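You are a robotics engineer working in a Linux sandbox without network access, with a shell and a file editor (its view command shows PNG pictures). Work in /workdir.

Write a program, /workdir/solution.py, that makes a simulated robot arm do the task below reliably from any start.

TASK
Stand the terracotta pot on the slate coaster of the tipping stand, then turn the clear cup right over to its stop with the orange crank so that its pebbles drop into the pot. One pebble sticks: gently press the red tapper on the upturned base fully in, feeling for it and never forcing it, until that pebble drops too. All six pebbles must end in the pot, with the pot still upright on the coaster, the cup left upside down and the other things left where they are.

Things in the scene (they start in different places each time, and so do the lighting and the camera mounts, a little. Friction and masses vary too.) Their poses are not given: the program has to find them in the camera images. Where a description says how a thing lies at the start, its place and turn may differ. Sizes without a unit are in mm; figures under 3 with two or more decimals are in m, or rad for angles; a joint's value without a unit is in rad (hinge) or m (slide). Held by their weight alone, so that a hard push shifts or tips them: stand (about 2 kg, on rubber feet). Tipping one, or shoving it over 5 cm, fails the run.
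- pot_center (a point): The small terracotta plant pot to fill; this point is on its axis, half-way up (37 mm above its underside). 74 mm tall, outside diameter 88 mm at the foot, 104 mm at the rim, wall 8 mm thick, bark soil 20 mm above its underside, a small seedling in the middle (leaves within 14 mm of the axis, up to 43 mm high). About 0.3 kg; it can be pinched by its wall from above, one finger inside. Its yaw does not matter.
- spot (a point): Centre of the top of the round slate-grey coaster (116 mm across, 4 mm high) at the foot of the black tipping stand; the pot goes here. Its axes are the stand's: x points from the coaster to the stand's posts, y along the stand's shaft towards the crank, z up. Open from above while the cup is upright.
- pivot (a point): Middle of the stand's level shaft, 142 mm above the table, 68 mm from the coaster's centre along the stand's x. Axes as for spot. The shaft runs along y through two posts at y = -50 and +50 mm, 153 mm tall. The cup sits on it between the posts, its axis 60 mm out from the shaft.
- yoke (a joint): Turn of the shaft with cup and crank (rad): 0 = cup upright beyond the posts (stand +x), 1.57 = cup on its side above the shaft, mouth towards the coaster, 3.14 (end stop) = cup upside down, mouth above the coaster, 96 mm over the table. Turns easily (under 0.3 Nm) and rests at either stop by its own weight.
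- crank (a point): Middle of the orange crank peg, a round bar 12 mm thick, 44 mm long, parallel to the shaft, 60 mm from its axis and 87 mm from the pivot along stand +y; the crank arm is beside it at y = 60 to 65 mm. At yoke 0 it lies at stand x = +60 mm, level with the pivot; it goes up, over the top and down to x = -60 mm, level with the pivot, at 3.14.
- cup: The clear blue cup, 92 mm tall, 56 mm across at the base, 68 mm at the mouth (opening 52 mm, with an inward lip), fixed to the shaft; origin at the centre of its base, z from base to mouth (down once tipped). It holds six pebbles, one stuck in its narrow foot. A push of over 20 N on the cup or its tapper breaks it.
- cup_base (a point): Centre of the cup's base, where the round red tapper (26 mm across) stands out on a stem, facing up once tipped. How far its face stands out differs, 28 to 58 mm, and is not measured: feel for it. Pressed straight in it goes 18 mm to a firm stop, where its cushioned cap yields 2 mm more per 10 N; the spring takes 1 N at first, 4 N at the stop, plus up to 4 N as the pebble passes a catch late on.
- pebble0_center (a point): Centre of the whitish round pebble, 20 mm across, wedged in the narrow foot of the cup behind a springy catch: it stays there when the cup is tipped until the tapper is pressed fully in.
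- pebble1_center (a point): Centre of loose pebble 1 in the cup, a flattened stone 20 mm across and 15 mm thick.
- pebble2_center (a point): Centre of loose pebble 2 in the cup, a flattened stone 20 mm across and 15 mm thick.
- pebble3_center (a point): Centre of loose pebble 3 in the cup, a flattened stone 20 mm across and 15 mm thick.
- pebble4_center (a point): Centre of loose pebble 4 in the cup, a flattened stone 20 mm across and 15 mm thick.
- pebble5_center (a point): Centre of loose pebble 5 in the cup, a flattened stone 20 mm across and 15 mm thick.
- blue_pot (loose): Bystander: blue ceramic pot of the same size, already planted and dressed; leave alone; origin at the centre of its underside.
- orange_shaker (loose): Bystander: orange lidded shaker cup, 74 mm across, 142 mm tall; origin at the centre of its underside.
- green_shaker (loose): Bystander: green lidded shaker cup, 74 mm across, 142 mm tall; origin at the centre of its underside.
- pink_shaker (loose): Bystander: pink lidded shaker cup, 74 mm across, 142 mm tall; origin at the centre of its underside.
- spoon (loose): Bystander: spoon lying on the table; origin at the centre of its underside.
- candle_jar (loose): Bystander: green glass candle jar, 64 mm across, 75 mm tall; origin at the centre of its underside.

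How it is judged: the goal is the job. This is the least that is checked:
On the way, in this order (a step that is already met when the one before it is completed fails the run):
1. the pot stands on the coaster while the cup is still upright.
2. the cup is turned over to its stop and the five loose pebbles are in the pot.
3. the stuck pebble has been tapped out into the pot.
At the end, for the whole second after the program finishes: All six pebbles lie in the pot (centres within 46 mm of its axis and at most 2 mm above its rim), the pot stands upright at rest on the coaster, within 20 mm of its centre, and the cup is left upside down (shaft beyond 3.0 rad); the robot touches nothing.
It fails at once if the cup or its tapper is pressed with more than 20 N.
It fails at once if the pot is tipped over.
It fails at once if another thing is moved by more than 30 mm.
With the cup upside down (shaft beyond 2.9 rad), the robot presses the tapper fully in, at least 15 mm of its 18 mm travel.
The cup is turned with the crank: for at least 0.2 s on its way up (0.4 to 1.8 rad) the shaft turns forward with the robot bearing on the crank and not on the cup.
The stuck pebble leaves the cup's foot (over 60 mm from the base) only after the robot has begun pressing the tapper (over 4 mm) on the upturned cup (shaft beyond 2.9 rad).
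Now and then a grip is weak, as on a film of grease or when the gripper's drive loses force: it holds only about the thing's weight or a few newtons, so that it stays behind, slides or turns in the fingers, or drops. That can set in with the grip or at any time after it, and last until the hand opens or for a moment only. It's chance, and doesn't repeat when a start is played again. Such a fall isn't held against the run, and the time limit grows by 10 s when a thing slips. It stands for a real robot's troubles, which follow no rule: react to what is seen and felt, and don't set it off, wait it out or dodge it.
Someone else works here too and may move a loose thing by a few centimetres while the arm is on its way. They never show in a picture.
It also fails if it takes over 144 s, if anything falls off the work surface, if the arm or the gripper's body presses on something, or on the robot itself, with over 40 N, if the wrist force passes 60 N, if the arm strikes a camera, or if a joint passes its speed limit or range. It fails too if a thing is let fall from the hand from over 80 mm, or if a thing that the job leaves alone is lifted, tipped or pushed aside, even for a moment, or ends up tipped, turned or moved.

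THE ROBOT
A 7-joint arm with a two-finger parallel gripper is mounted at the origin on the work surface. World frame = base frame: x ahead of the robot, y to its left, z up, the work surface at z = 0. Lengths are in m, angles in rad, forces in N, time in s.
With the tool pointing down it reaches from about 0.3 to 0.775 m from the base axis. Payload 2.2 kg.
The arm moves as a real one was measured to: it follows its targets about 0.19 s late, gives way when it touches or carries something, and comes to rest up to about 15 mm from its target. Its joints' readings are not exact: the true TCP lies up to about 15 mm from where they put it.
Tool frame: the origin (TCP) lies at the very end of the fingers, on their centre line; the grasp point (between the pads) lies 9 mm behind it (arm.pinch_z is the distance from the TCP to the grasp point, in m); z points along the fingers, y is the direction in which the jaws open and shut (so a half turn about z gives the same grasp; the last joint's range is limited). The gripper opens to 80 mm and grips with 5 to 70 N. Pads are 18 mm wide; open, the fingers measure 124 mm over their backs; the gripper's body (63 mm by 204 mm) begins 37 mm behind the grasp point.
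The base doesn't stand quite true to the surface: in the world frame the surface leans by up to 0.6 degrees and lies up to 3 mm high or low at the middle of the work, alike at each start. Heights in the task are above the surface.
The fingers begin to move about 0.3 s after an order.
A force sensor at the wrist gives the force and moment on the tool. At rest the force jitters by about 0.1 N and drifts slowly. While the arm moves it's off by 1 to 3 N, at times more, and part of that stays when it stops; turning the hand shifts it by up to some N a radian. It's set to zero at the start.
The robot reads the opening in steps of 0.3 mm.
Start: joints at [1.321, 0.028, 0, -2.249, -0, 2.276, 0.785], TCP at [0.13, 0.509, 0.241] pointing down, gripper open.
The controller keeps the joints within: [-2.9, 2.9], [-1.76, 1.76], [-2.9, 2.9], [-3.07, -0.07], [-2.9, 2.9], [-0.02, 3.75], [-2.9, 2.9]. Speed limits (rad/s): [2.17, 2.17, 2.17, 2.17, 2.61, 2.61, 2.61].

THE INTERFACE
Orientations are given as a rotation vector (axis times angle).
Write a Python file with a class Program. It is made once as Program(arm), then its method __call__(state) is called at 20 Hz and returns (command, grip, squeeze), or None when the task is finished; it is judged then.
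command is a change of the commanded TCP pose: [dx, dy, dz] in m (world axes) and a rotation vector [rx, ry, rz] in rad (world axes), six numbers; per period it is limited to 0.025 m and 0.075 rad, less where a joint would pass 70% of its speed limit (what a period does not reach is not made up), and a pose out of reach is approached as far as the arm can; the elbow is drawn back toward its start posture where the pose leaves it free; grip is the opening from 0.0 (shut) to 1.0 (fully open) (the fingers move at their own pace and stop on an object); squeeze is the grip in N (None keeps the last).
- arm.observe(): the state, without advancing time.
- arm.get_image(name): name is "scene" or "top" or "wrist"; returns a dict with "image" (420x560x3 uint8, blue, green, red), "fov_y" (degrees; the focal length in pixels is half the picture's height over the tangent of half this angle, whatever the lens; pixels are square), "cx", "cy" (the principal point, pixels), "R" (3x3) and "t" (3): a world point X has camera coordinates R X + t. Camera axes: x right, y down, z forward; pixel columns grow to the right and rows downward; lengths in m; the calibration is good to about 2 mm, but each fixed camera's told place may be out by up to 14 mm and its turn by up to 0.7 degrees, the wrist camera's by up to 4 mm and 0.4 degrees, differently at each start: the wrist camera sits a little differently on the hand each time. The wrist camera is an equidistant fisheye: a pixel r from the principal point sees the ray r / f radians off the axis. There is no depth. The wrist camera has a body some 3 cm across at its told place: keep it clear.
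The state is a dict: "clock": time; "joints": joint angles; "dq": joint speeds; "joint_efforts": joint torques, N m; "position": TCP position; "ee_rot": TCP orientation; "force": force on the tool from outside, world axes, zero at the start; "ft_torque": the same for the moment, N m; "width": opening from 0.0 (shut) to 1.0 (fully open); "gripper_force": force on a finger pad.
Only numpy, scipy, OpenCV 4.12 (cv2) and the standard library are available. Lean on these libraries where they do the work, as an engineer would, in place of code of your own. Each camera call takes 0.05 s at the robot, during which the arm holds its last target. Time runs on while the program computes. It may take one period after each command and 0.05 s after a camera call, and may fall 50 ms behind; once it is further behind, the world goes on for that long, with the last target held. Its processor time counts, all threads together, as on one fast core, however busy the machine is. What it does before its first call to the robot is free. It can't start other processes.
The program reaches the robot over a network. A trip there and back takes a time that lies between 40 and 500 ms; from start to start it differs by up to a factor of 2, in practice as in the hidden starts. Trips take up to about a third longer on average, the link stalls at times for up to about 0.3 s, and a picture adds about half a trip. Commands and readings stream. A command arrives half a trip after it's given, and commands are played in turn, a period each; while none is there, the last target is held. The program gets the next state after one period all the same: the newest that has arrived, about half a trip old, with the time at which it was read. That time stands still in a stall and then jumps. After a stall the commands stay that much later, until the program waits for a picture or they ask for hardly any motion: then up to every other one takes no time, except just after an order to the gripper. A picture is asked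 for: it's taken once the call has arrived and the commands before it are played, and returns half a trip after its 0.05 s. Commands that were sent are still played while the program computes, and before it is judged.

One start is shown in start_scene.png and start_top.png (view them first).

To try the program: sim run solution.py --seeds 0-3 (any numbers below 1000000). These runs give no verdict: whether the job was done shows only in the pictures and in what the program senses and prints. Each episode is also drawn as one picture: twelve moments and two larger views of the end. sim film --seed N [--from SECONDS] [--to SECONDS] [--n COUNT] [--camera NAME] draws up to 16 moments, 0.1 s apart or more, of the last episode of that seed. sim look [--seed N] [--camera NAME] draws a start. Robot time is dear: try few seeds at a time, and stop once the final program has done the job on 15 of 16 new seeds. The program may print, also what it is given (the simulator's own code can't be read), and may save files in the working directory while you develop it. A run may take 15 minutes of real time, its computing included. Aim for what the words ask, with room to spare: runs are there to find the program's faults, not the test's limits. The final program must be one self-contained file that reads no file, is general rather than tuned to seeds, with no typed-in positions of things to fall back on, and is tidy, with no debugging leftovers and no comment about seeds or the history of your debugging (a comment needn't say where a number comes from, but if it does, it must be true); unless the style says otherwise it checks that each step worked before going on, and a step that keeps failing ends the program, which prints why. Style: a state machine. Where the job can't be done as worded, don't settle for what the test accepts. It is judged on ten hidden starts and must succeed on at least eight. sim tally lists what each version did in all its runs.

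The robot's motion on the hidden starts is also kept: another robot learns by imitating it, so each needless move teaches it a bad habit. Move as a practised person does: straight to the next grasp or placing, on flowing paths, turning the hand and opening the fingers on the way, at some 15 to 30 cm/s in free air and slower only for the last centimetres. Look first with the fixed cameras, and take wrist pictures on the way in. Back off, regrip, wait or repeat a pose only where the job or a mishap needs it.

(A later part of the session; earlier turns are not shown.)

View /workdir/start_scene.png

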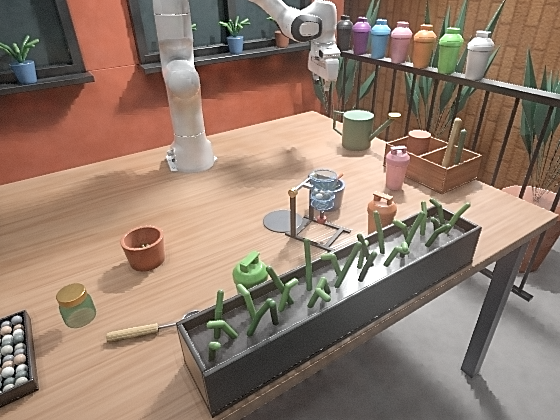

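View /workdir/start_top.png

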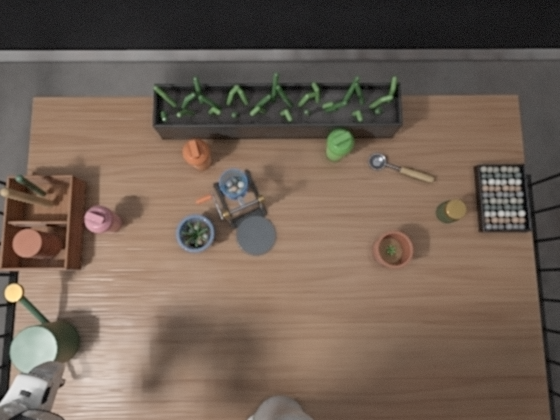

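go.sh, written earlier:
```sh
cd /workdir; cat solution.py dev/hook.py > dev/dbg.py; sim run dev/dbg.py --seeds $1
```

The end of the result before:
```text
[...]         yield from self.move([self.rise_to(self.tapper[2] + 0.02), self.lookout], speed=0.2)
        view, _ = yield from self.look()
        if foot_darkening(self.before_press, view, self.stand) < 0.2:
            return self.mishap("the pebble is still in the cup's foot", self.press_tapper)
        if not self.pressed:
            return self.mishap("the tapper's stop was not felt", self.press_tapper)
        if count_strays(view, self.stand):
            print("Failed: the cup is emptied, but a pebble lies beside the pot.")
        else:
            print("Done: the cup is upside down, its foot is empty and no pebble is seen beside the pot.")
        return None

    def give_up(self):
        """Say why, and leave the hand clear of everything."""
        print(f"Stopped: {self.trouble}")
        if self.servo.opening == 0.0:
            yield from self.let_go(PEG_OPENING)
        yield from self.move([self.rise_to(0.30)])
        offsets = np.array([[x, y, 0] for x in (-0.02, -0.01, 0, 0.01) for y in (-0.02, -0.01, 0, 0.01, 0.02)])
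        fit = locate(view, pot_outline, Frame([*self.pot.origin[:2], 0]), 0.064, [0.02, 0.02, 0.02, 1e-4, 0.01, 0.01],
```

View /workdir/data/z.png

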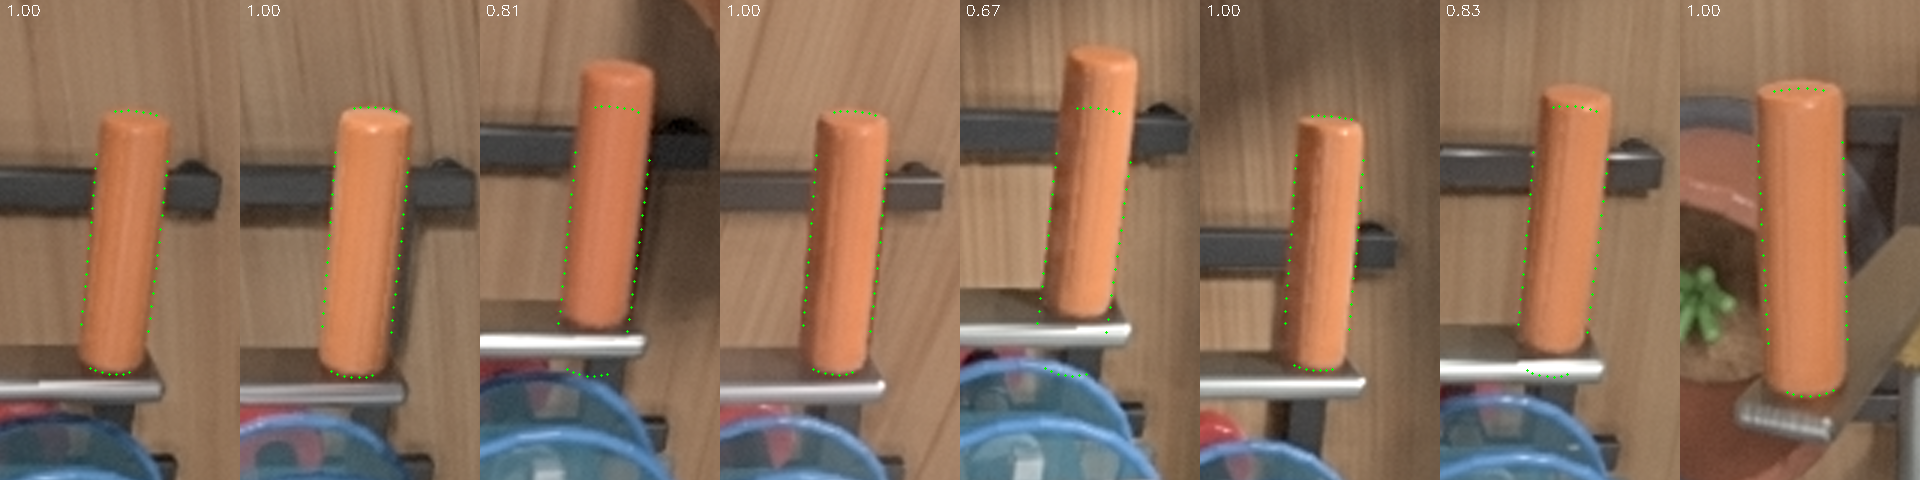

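```bash
cd /workdir && cat -n solution.py | sed -n 1,480p
```

```bash
cd /workdir && cat -n solution.py | sed -n 481,1000p
```

```bash
cd /workdir && cat dev/hook.py dev/show.py dev/sum.py dev/go.sh dev/slip.py; ls data dev; sim tally
```

```text
     1	"""Stand the pot on the coaster, tip the cup with its crank, and tap out the stuck pebble.
     2	
     3	The top camera gives the layout. The arm's readings are off by an amount that changes from place
     4	to place, so each contact is aimed with a wrist picture taken just before it.
     5	"""
     6	from collections import Counter, deque, namedtuple
     7	
     8	import cv2
     9	import numpy as np
    10	from scipy.interpolate import BSpline
    11	from scipy.spatial.transform import Rotation as Rot
    12	
    13	X, Y, Z = np.eye(3)
    14	PERIOD = 0.05
    15	
    16	# The stand, in its own frame: the origin lies on the table under the coaster's centre.
    17	COASTER_R, COASTER_H = 0.058, 0.004
    18	PIVOT = np.array([0.068, 0.0, 0.142])
    19	CRANK_R, PEG_R, PEG_Y, PEG_HALF = 0.060, 0.006, 0.087, 0.022
    20	POST_Y, BEARING_HALF, BEARING_R = 0.050, 0.007, 0.0107
    21	RAIL_X, RAIL_Y = (0.043, 0.193), 0.055
    22	CUP_HALF, CUP_MOUTH_R, CUP_BASE_R = 0.046, 0.034, 0.028
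    23	TAPPER_R, TAPPER_THICK, TAPPER_OUT, TAPPER_TRAVEL = 0.0125, 0.008, (0.028, 0.058), 0.018
    24	STAND_SPREAD = [0.02, 0.02, 0.01, 0.05, 0.015, 0.015]
    25	
    26	# The pot.
    27	POT_H, POT_R, POT_FOOT_R, POT_WALL, SOIL_H = 0.074, 0.052, 0.044, 0.008, 0.020
    28	POT_FLARE = (POT_R - POT_FOOT_R) / POT_H
    29	
    30	# The hand and how it holds things.
    31	FULL_OPENING = 0.080
    32	POT_OPENING, POT_SQUEEZE, POT_DEPTH, POT_LIFT = 0.036, 60.0, 0.021, 0.031
    33	PINCH_R = POT_R - POT_WALL / 2 - POT_FLARE * POT_DEPTH
    34	PEG_OPENING, PEG_RELEASE, PEG_SQUEEZE, PEG_DEPTH, PEG_PLAY = 0.026, 0.038, 15.0, 0.027, 0.005
    35	PRESS_AIM, PRESS_DONE, ARM_STIFFNESS = 14.0, 10.0, 900.0
    36	
    37	# Colour measures: weights on the logarithms of (blue, green, red).
    38	RED = np.array([0.0, -1.0, 1.0])
    39	WARM = np.array([-1.0, 0.0, 1.0])
    40	YELLOW = np.array([-1.0, 1.0, 0.0])
    41	BRIGHT = np.array([0.2, 0.2, 0.2])
    42	
    43	
    44	# ---------------------------------------------------------------- geometry
    45	
    46	def norm(v):
    47	    return np.linalg.norm(v, axis=-1)
    48	
    49	
    50	def unit(v):
    51	    return v / np.maximum(norm(v), 1e-12)[..., None]
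    52	
    53	
    54	def capped(v, limit):
    55	    return v * min(1.0, limit / max(norm(v), 1e-12))
    56	
    57	
    58	class Frame:
    59	    """Pose of a thing: a place, a turn about the vertical and a slight lean."""
    60	
    61	    def __init__(self, origin, yaw=0.0, lean=(0.0, 0.0)):
    62	        self.origin, self.yaw, self.lean = np.array(origin, float), yaw, lean
    63	        self.R = Rot.from_euler("zxy", [yaw, *lean]).as_matrix()
    64	
    65	    def world(self, local):
    66	        return np.asarray(local) @ self.R.T + self.origin
    67	
    68	    def local(self, world):
    69	        return (np.asarray(world) - self.origin) @ self.R
    70	
    71	    def shifted(self, shift):
    72	        return Frame(self.origin + shift, self.yaw, self.lean)
    73	
    74	    def levelled(self, anchor):
    75	        """The frame without its lean that agrees with this one at the anchor."""
    76	        return Frame(self.world(anchor) - Frame(np.zeros(3), self.yaw).world(anchor), self.yaw)
    77	
    78	
    79	def on_yoke(yoke, y=0.0, axial=0.0):
    80	    """Stand coordinates of a point that turns with the shaft; axial runs to the cup's mouth."""
    81	    c, s = np.cos(yoke), np.sin(yoke)
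    82	    return PIVOT + [CRANK_R * c - axial * s, y, CRANK_R * s + axial * c]
    83	
    84	
    85	def hand_turn(yaw, tilt=0.0):
    86	    """Fingers down, the jaws' axis along the heading `yaw`, the camera to the left of it."""
    87	    return Rot.from_euler("xz", [np.pi - tilt, yaw + np.pi / 2])
    88	
    89	
    90	def pinch_point(pot, yaw):
    91	    """The TCP that pinches the pot's wall with the pot's axis ahead on the heading `yaw`."""
    92	    return Frame(pot, yaw).world([-PINCH_R, 0.0, POT_H - POT_DEPTH])
    93	
    94	
    95	def spline(controls, n=200):
    96	    k = min(2, len(controls) - 1)
    97	    knots = np.r_[np.zeros(k), np.linspace(0, 1, len(controls) - k + 1), np.ones(k)]
    98	    return BSpline(knots, np.array(controls), k)(np.linspace(0, 1, n))
    99	
   100	
   101	def sweep(start, goal, height):
   102	    """Level control points to above the goal that swing round the base, to keep the elbow up."""
   103	    a, b = complex(*start[:2]), complex(*goal[:2])
   104	    swing = np.angle(b / a)
   105	    u = np.linspace(0, 1, 3 + int(abs(swing) / 0.5))[1:]
   106	    radius = abs(a) + u * (abs(b) - abs(a))
   107	    radius[:-1] = np.maximum(radius[:-1], min(0.52, 0.5 * abs(swing)))
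   108	    points = radius * np.exp(1j * (np.angle(a) + u * swing))
   109	    return np.c_[points.real, points.imag, np.full(len(u), height)]
   110	
   111	
   112	def ease(u):
   113	    return u * u * (3 - 2 * u)
   114	
   115	
   116	def timed(path, speed, gentle, accel=0.7, creep=0.05):
   117	    """One point of the path and its progress per period; the last `gentle` metres are slow."""
   118	    s = np.r_[0, np.cumsum(norm(np.diff(path, axis=0)) + 1e-9)]
   119	    bend = norm(np.gradient(unit(np.gradient(path, axis=0)), s, axis=0))
   120	    v = np.minimum(speed, np.sqrt(accel / (bend + 1e-6)))
   121	    v[s > s[-1] - gentle] = min(creep, speed)
   122	    v[[0, -1]] = 0.01
   123	    v = np.sqrt((v ** 2 + 2 * accel * np.abs(s[:, None] - s)).min(1))
   124	    t = np.r_[0, np.cumsum(2 * np.diff(s) / (v[1:] + v[:-1]))]
   125	    ticks = np.linspace(0, t[-1], int(t[-1] / PERIOD) + 2)[1:]
   126	    return np.column_stack([np.interp(ticks, t, c) for c in path.T]), ticks / t[-1]
   127	
   128	
   129	# ---------------------------------------------------------------- pictures
   130	
   131	class View:
   132	    """A picture with its camera; `clear` marks the pixels that nothing known is in front of."""
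   133	
   134	    def __init__(self, shot, fisheye=False):
   135	        self.log = np.log(cv2.GaussianBlur(shot["image"].astype(np.float32), (0, 0), 0.7) + 12)
   136	        self.R, self.t = np.array(shot["R"]), np.array(shot["t"])
   137	        self.focal = self.log.shape[0] / 2 / np.tan(np.radians(shot["fov_y"]) / 2)
   138	        self.centre = np.array([shot["cx"], shot["cy"]])
   139	        self.fisheye = fisheye
   140	        self.clear = np.ones(self.log.shape[:2], np.uint8)
   141	
   142	    @property
   143	    def eye(self):
   144	        return -self.R.T @ self.t
   145	
   146	    def project(self, points):
   147	        c = np.asarray(points) @ self.R.T + self.t
   148	        if not self.fisheye:
   149	            return self.centre + self.focal * c[..., :2] / c[..., 2:]
   150	        r = np.hypot(c[..., 0], c[..., 1]) + 1e-12
   151	        return self.centre + c[..., :2] * (self.focal * np.arctan2(r, c[..., 2]) / r)[..., None]
   152	
   153	    def sample(self, pixels):
   154	        return cv2.remap(self.log, pixels.astype(np.float32), None, cv2.INTER_LINEAR,
   155	                         borderMode=cv2.BORDER_REPLICATE)
   156	
   157	    def sees(self, pixels):
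   158	        return cv2.remap(self.clear, pixels.astype(np.float32), None, cv2.INTER_NEAREST) > 0
   159	
   160	    def hide(self, points):
   161	        """Mark the hull of these points as blocked."""
   162	        hull = cv2.convexHull(self.project(points).round().astype(np.int32))
   163	        cv2.fillConvexPoly(self.clear, hull, 0)
   164	
   165	
   166	# Points of an edge, the way along it and out of it, and the colour measure that is higher inside.
   167	Outline = namedtuple("Outline", "points along out colour")
   168	# The support is the share of the outline in view that lies on an edge; `count` is how many points do.
   169	Fit = namedtuple("Fit", "frame support count")
   170	
   171	
   172	def join(*outlines):
   173	    return Outline(*(np.vstack(part) for part in zip(*outlines)))
   174	
   175	
   176	def where(outline, keep):
   177	    return Outline(*(part[keep] for part in outline))
   178	
   179	
   180	def circle(centre, radius, colour, n, span=(-180, 180), axes=(X, Y), outward=True):
   181	    a = np.radians(np.linspace(*span, n, endpoint=False))[:, None]
   182	    out = np.cos(a) * axes[0] + np.sin(a) * axes[1]
   183	    return Outline(centre + radius * out, np.cross(np.cross(*axes), out), out if outward else -out,
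   184	                   np.tile(colour, (n, 1)))
   185	
   186	
   187	def line(a, b, out, colour, n):
   188	    a, b = np.asarray(a), np.asarray(b)
   189	    return Outline(np.linspace(a, b, n), *(np.tile(v, (n, 1)) for v in (unit(b - a), out, colour)))
   190	
   191	
   192	def bar(centre, half, radius, eye, colour, n):
   193	    """Sides and ends of a round bar along y, as seen from the eye."""
   194	    up = unit((eye - centre) * [1, 0, 1])
   195	    side = np.cross(Y, up)
   196	    parts = []
   197	    for s in (1, -1):
   198	        edge, end = centre + s * radius * side, centre + s * half * Y
   199	        parts.append(line(edge - 0.7 * half * Y, edge + 0.7 * half * Y, s * side, colour, n))
   200	        across = -s * up * np.sign(eye[1] - end[1])
   201	        arc = circle(end, radius - 0.001, colour, 7, (-45, 60), (across, side))
   202	        parts.append(arc._replace(out=np.tile(s * Y, (7, 1))))
   203	    return join(*parts)
   204	
   205	
   206	def box(low, high):
   207	    return np.stack(np.meshgrid(*zip(low, high)), -1).reshape(-1, 3)
   208	
   209	
   210	def finger_outline(width):
   211	    """Edges of the dark fingertips, in the tool frame."""
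   212	    parts = []
   213	    for side in (Y, -Y):
   214	        seam = side * (width / 2 + 0.0098)
   215	        tip, heel = seam + [0.0088, 0, -0.0028], seam + [-0.0082, 0, -0.0178]
   216	        parts += [line(tip - 0.001 * Z, tip - 0.013 * Z, side, -BRIGHT, 12),
   217	                  line(tip - 0.007 * side, tip + 0.003 * side, Z, -WARM, 8),
   218	                  line(heel - 0.007 * side, heel - 0.001 * side, -X, -WARM, 8)]
   219	    return join(*parts)
   220	
   221	
   222	def pot_outline(eye):
   223	    """Where terracotta ends against table and soil, and where the rim meets the shaded inside."""
   224	    def facing(ring):
   225	        return ((eye - ring.points) * (ring.out - POT_FLARE * Z)).sum(1) > 0
   226	
   227	    def sight_radius(ring, height):
   228	        sight = ring.points - eye
   229	        return norm((eye + sight * (height - eye[2]) / sight[:, 2:])[:, :2])
   230	
   231	    rim, foot = circle(POT_H * Z, POT_R, RED, 90), circle(0.001 * Z, POT_FOOT_R, RED, 40)
   232	    soil = circle(SOIL_H * Z, POT_FOOT_R - POT_WALL + SOIL_H * POT_FLARE, RED, 50, outward=False)
   233	    mouth = circle(POT_H * Z, POT_R - POT_WALL, RED, 60, outward=False)
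   234	    shaded = circle(POT_H * Z, POT_R - POT_WALL, RED - BRIGHT, 50)
   235	    return join(where(rim, ~facing(rim)),
   236	                where(foot, facing(foot) & (sight_radius(foot, POT_H) > POT_R + 0.003)),
   237	                where(soil, sight_radius(soil, POT_H) < POT_R - POT_WALL - 0.002),
   238	                where(mouth, sight_radius(mouth, SOIL_H) < POT_FOOT_R - POT_WALL),
   239	                where(shaded, ~facing(shaded)))
   240	
   241	
   242	def pot_hull(frame):
   243	    return frame.world(join(circle(POT_H * Z, POT_R + 0.002, RED, 36),
   244	                            circle(0 * Z, POT_FOOT_R + 0.002, RED, 36)).points)
   245	
   246	
   247	def foot_outline(eye):
   248	    """The coaster and the rail on the crank's side."""
   249	    start = np.array([RAIL_X[0], RAIL_Y, 0.002])
   250	    return join(circle(COASTER_H * Z, COASTER_R, -WARM, 90, (45, 315)),
   251	                line(start + 0.002 * X, start + 0.07 * X, Y, -WARM - BRIGHT, 14),
   252	                line(start - 0.001 * Y, start - 0.008 * Y, -X, -WARM - BRIGHT, 4))
   253	
   254	
   255	def peg_outline(eye, yoke):
   256	    return bar(on_yoke(yoke, PEG_Y), PEG_HALF - 0.0003, PEG_R - 0.0002, eye, WARM + BRIGHT, 14)
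   257	
   258	
   259	def frame_outline(eye):
   260	    """The parts of the stand that do not turn."""
   261	    return join(foot_outline(eye), *(bar(PIVOT + y * Y, BEARING_HALF, BEARING_R, eye, YELLOW, 5)
   262	                                     for y in (POST_Y, -POST_Y)))
   263	
   264	
   265	def stand_outline(eye, yoke):
   266	    return join(frame_outline(eye), peg_outline(eye, yoke))
   267	
   268	
   269	def tapper_outline(eye):
   270	    """The red cap: the far edge of its face and the near edge of its underside."""
   271	    face, under = (circle(-depth * Z, TAPPER_R, RED, 48) for depth in (0.0, TAPPER_THICK))
   272	    near = ((eye - face.points) * face.out).sum(1) > 0
   273	    return join(where(face, ~near), where(under, near))
   274	
   275	
   276	def edge_normals(view, outline, frame):
   277	    pixels = view.project(frame.world(outline.points))
   278	    along = unit(view.project(frame.world(outline.points + 1e-4 * outline.along)) - pixels)
   279	    out = view.project(frame.world(outline.points + 1e-4 * outline.out)) - pixels
   280	    normals = along[:, ::-1] * [1, -1]
   281	    return pixels, normals * np.sign((normals * out).sum(1))[:, None]
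   282	
   283	
   284	def search(view, outline, frame, reach, step, lifts=(0.0,)):
   285	    """Shift the frame to where the outline has the most contrast."""
   286	    normals = edge_normals(view, outline, frame)[1]
   287	    grid = np.arange(-reach, reach + step / 2, step)
   288	    shifts = np.stack(np.meshgrid(grid, grid, lifts), -1).reshape(-1, 3)
   289	    points = frame.world(outline.points)
   290	    gap = max(2.0, 0.8 * step * view.focal / norm(points.mean(0) - view.eye))
   291	    pixels = view.project(points + shifts[:, None])
   292	    jump = view.sample(pixels - gap * normals) - view.sample(pixels + gap * normals)
   293	    contrast = np.clip(np.einsum("snc,nc->sn", jump, outline.colour), -0.1, 0.1)
   294	    return frame.shifted(shifts[np.argmax((contrast * view.sees(pixels)).sum(1))])
   295	
   296	
   297	def refine(view, outline, frame, spread, reaches=(10, 7, 5, 3, 3)):
   298	    """Fit place, yaw and lean to the nearest edges; `spread` is how far each is expected to move."""
   299	    def posed(p):
   300	        return Frame(p[:3], p[3], p[4:])
   301	
   302	    start = np.r_[frame.origin, frame.yaw, frame.lean]
   303	    pose, prior = start.copy(), np.diag(1 / np.square(spread))
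   304	    for reach in reaches:
   305	        pixels, normals = edge_normals(view, outline, posed(pose))
   306	        steps = np.arange(-reach - 1, reach + 1.1, 0.25)
   307	        profile = view.sample(pixels[:, None] + steps[:, None] * normals[:, None])
   308	        profile = np.einsum("nsc,nc->ns", profile, outline.colour)
   309	        fall = profile[:, :-8] - profile[:, 8:]
   310	        near = 1 - 0.5 * (steps[4:-4] / reach) ** 2
   311	        offset = miss = steps[4:-4][(fall * near).argmax(1)]
   312	        in_view = view.sees(pixels[None])[0]
   313	        found = (fall.max(1) > 0.035) & in_view
   314	        slope = np.array([((view.project(posed(p).world(outline.points)) - pixels) * normals).sum(1)
   315	                          for p in pose + 1e-4 * np.eye(6)]).T / 1e-4
   316	        for scale in reach * np.array([1.0, 0.7, 0.5, 0.4]):
   317	            weighted = 0.25 * slope.T * (found / (1 + (miss / scale) ** 2) ** 2)
   318	            change = np.linalg.solve(weighted @ slope + prior,
   319	                                     weighted @ offset + prior @ (start - pose))
   320	            miss = offset - slope @ change
   321	        pose += change
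   322	    count = int(np.sum(found & (np.abs(miss) < 2.0)))
   323	    return Fit(posed(pose), count / max(1, in_view.sum()), count)
   324	
   325	
   326	def locate(view, model, guess, reach, spread, step=0.004, lifts=(0.0,)):
   327	    """Find a thing near its guessed frame; `model` gives its outline for an eye in its frame."""
   328	    frame = search(view, model(guess.local(view.eye)), guess, reach, step, lifts)
   329	    return refine(view, model(frame.local(view.eye)), frame, spread)
   330	
   331	
   332	def find_yoke(view, stand):
   333	    """The turn of the shaft at which the peg shows the most contrast."""
   334	    def contrast(yoke):
   335	        peg = peg_outline(stand.local(view.eye), yoke)
   336	        pixels, normals = edge_normals(view, peg, stand)
   337	        inside, outside = view.sample(np.stack([pixels - 3 * normals, pixels + 3 * normals])) @ WARM
   338	        return np.sum(np.clip(inside - outside, -0.2, 0.2) * (inside > 0.6) * view.sees(pixels[None]))
   339	
   340	    return max(np.linspace(0, np.pi, 90), key=contrast)
   341	
   342	
   343	def foot_darkening(before, after, stand):
   344	    """How much darker the upturned cup has become where the stuck pebble showed by the plunger."""
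   345	    def whiteness(view, half):
   346	        grid = np.mgrid[-half:half + 1, -half:half + 1].transpose(1, 2, 0) * 0.001
   347	        points = np.dstack([grid, np.zeros(grid.shape[:2])]) + on_yoke(np.pi, 0, -CUP_HALF)
   348	        return view.sample(view.project(stand.world(points))).min(2)
   349	
   350	    half = 32
   351	    old, new = whiteness(before, half), whiteness(after, half + 8)
   352	    j, i = cv2.minMaxLoc(cv2.matchTemplate(new, old, cv2.TM_CCOEFF_NORMED))[3]
   353	    fall = cv2.blur(old - new[i:i + len(old), j:j + len(old)], (3, 11))
   354	    return fall[half - 3:half + 4, half + 8:half + 21].max() - np.median(fall)
   355	
   356	
   357	def count_strays(view, stand):
   358	    """Pale spots of a pebble's size on the table around the upturned cup."""
   359	    view.hide(pot_hull(stand))
   360	    view.hide(stand.world(circle(0 * Z, COASTER_R + 0.003, RED, 36).points))
   361	    view.hide(stand.world(box([-0.03, -0.038, 0.09], [0.046, 0.038, 0.2])))
   362	    view.hide(stand.world(box([-0.005, -0.064, 0.13], [0.085, 0.072, 0.155])))
   363	    view.hide(stand.world(box([0.04, 0.04, 0.0], [0.2, 0.059, 0.01])))
   364	    step = 0.002
   365	    grid = np.mgrid[-0.14:0.14:step, -0.14:0.14:step].transpose(1, 2, 0)
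   366	    pixels = view.project(stand.world(np.dstack([grid, np.full(grid.shape[:2], 0.008)])))
   367	    colour = view.sample(pixels)
   368	    warm, light = colour @ WARM, colour.mean(2)
   369	
   370	    def disc(across):
   371	        return cv2.getStructuringElement(cv2.MORPH_ELLIPSE, (round(across / step) | 1,) * 2)
   372	
   373	    wood = np.abs(warm - np.median(warm)) < 0.15
   374	    pale = (np.abs(warm) < np.median(warm) - 0.15) & (light > np.median(light) - 0.3) & view.sees(pixels)
   375	    spots = cv2.morphologyEx(pale.astype(np.uint8), cv2.MORPH_OPEN, disc(0.01))
   376	    count, labels = cv2.connectedComponents(spots)
   377	    strays = 0
   378	    for spot in (labels == label for label in range(1, count)):
   379	        around = (cv2.dilate(spot.astype(np.uint8), disc(0.02)) > 0) & ~spot
   380	        strays += 1.2e-4 < spot.sum() * step ** 2 < 6e-4 and wood[around].mean() > 0.35
   381	    return strays
   382	
   383	
   384	class Layout:
   385	    """The table as the top camera sees it: pot, stand and the room left between other things."""
   386	
   387	    STEP = 0.003
   388	    LOW, HIGH = np.array([0.15, -0.60]), np.array([0.84, 0.60])
   389	
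   390	    def __init__(self, view):
   391	        self.view = view
   392	        self.grid = np.dstack(np.meshgrid(*(np.arange(a, b, self.STEP)
   393	                                            for a, b in zip(self.LOW, self.HIGH)), indexing="ij"))
   394	        self.pot, self.stand = self.find_pot(), self.find_stand()
   395	
   396	    def plan(self, height):
   397	        """The picture laid out on the level plane at this height."""
   398	        return self.view.sample(self.view.project(
   399	            np.dstack([self.grid, np.full(self.grid.shape[:2], height)])))
   400	
   401	    def ring(self, values, inner, outer):
   402	        n = int(outer / self.STEP) + 1
   403	        r = np.hypot(*np.mgrid[-n:n + 1, -n:n + 1]) * self.STEP
   404	        kernel = (r >= inner) & (r <= outer)
   405	        return cv2.filter2D(values.astype(np.float32), -1, kernel / kernel.sum(),
   406	                            borderType=cv2.BORDER_REPLICATE)
   407	
   408	    def peak(self, score, least):
   409	        score = np.where(norm(self.grid) < 0.78, score, -np.inf)
   410	        best = np.unravel_index(np.argmax(score), score.shape)
   411	        return np.r_[self.grid[best], 0.0] if score[best] > least else None
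   412	
   413	    def find_pot(self):
   414	        """A red ring, redder than the table around it, with a seedling in the middle."""
   415	        red = self.plan(POT_H) @ RED
   416	        rim = self.ring(red, 0.043, 0.051)
   417	        place = self.peak(np.minimum.reduce([
   418	            rim - self.ring(red, 0.058, 0.068), rim - np.median(red),
   419	            0.5 * (rim - self.ring(self.plan(0.04) @ RED, 0, 0.012))]), 0.04)
   420	        return None if place is None else Frame(place)
   421	
   422	    def find_stand(self):
   423	        """An even grey disc, with the blue cup and the orange peg giving the heading."""
   424	        plan = self.plan(COASTER_H)
   425	        grey = (np.abs(plan @ WARM + 0.15) < 0.2) & (np.abs(plan @ RED + 0.06) < 0.12)
   426	        light = plan.mean(2)
   427	        uneven = np.sqrt(np.abs(self.ring(light ** 2, 0, 0.05) - self.ring(light, 0, 0.05) ** 2))
   428	        place = self.peak(self.ring(grey, 0, 0.056) - self.ring(grey, 0.061, 0.072) - uneven, 0.55)
   429	        if place is None:
   430	            return None
   431	        frames = [Frame(place, yaw) for yaw in np.radians(np.arange(-90, 91, 2))]
   432	
   433	        def mean(points, colour):
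   434	            pixels = self.view.project([f.world(points) for f in frames])
   435	            return (self.view.sample(pixels) @ colour).mean(1)
   436	
   437	        cup, around = (circle(on_yoke(0, 0, 0.04), r, WARM, 24).points for r in (0.029, 0.042))
   438	        peg = [on_yoke(0, PEG_Y + y) for y in np.linspace(-0.015, 0.015, 6)]
   439	        frame = frames[np.argmax(mean(around, WARM) - mean(cup, WARM) + mean(peg, RED))]
   440	        return refine(self.view, stand_outline(frame.local(self.view.eye), 0.0), frame,
   441	                      [0.005, 0.005, 1e-4, 0.05, 1e-4, 1e-4], (3, 2, 2)).frame
   442	
   443	    def room_map(self):
   444	        """Distance to the nearest tall thing other than the pot, over the grid."""
   445	        plan = self.plan(0.10)
   446	        tint = np.dstack([plan @ RED, plan @ YELLOW])
   447	        foreign = norm(tint - np.median(tint, (0, 1))) > 0.15
   448	        local = self.stand.local(np.dstack([self.grid, np.zeros(foreign.shape)]))
   449	        x, y = local[..., 0], local[..., 1]
   450	        foreign &= norm(self.grid - self.pot.origin[:2]) > POT_R + 0.012
   451	        foreign &= (np.hypot(x, y) > COASTER_R + 0.02) & ((np.abs(x - 0.12) > 0.12) | (np.abs(y) > 0.07))
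   452	        cores = self.ring(foreign, 0, 0.022) > 0.75
   453	        taken = self.ring(cores, 0, 0.018) > 0.001
   454	        taken |= (x > PIVOT[0] - BEARING_R) & (x < PIVOT[0] + CRANK_R + CUP_MOUTH_R) & (np.abs(y) < 0.064)
   455	        taken |= (np.abs(x - PIVOT[0] - CRANK_R) < PEG_R) & (np.abs(y - PEG_Y) < PEG_HALF)
   456	        return cv2.distanceTransform((~taken).astype(np.uint8), cv2.DIST_L2, 5) * self.STEP
   457	
   458	
   459	class Planner:
   460	    """Chooses where to pinch the pot and how to carry it, seen from above."""
   461	
   462	    # Discs (x, y, radius) about the pot's axis that cover the pot, the hand's body and its camera.
   463	    DISCS = np.array([[0, 0, POT_R], [0.018, 0, 0.032], [-0.015, 0, 0.034], [-0.05, 0, 0.034],
   464	                      [-0.085, 0, 0.034], [-0.122, 0, 0.034], [-0.06, 0.08, 0.02]])
   465	    ENOUGH = 0.04
   466	
   467	    def __init__(self, layout):
   468	        self.room = layout.room_map()
   469	        self.shift = np.zeros(3)
   470	
   471	    def clearance(self, places, yaws):
   472	        """Room around each disc, for each place of the pot and heading of the hand."""
   473	        places, yaws = np.atleast_2d(places) - self.shift, np.atleast_1d(yaws)
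   474	        centres = (places[:, :1] + 1j * places[:, 1:2]
   475	                   + np.exp(1j * yaws)[:, None] * (self.DISCS[:, 0] + 1j * self.DISCS[:, 1]))
   476	        rows, columns = (((part - low) / Layout.STEP).astype(np.float32)
   477	                         for part, low in zip((centres.real, centres.imag), Layout.LOW))
   478	        room = cv2.remap(self.room, columns, rows, cv2.INTER_LINEAR, borderMode=cv2.BORDER_REPLICATE)
   479	        return np.minimum(room - self.DISCS[:, 2], self.ENOUGH)
   480
```

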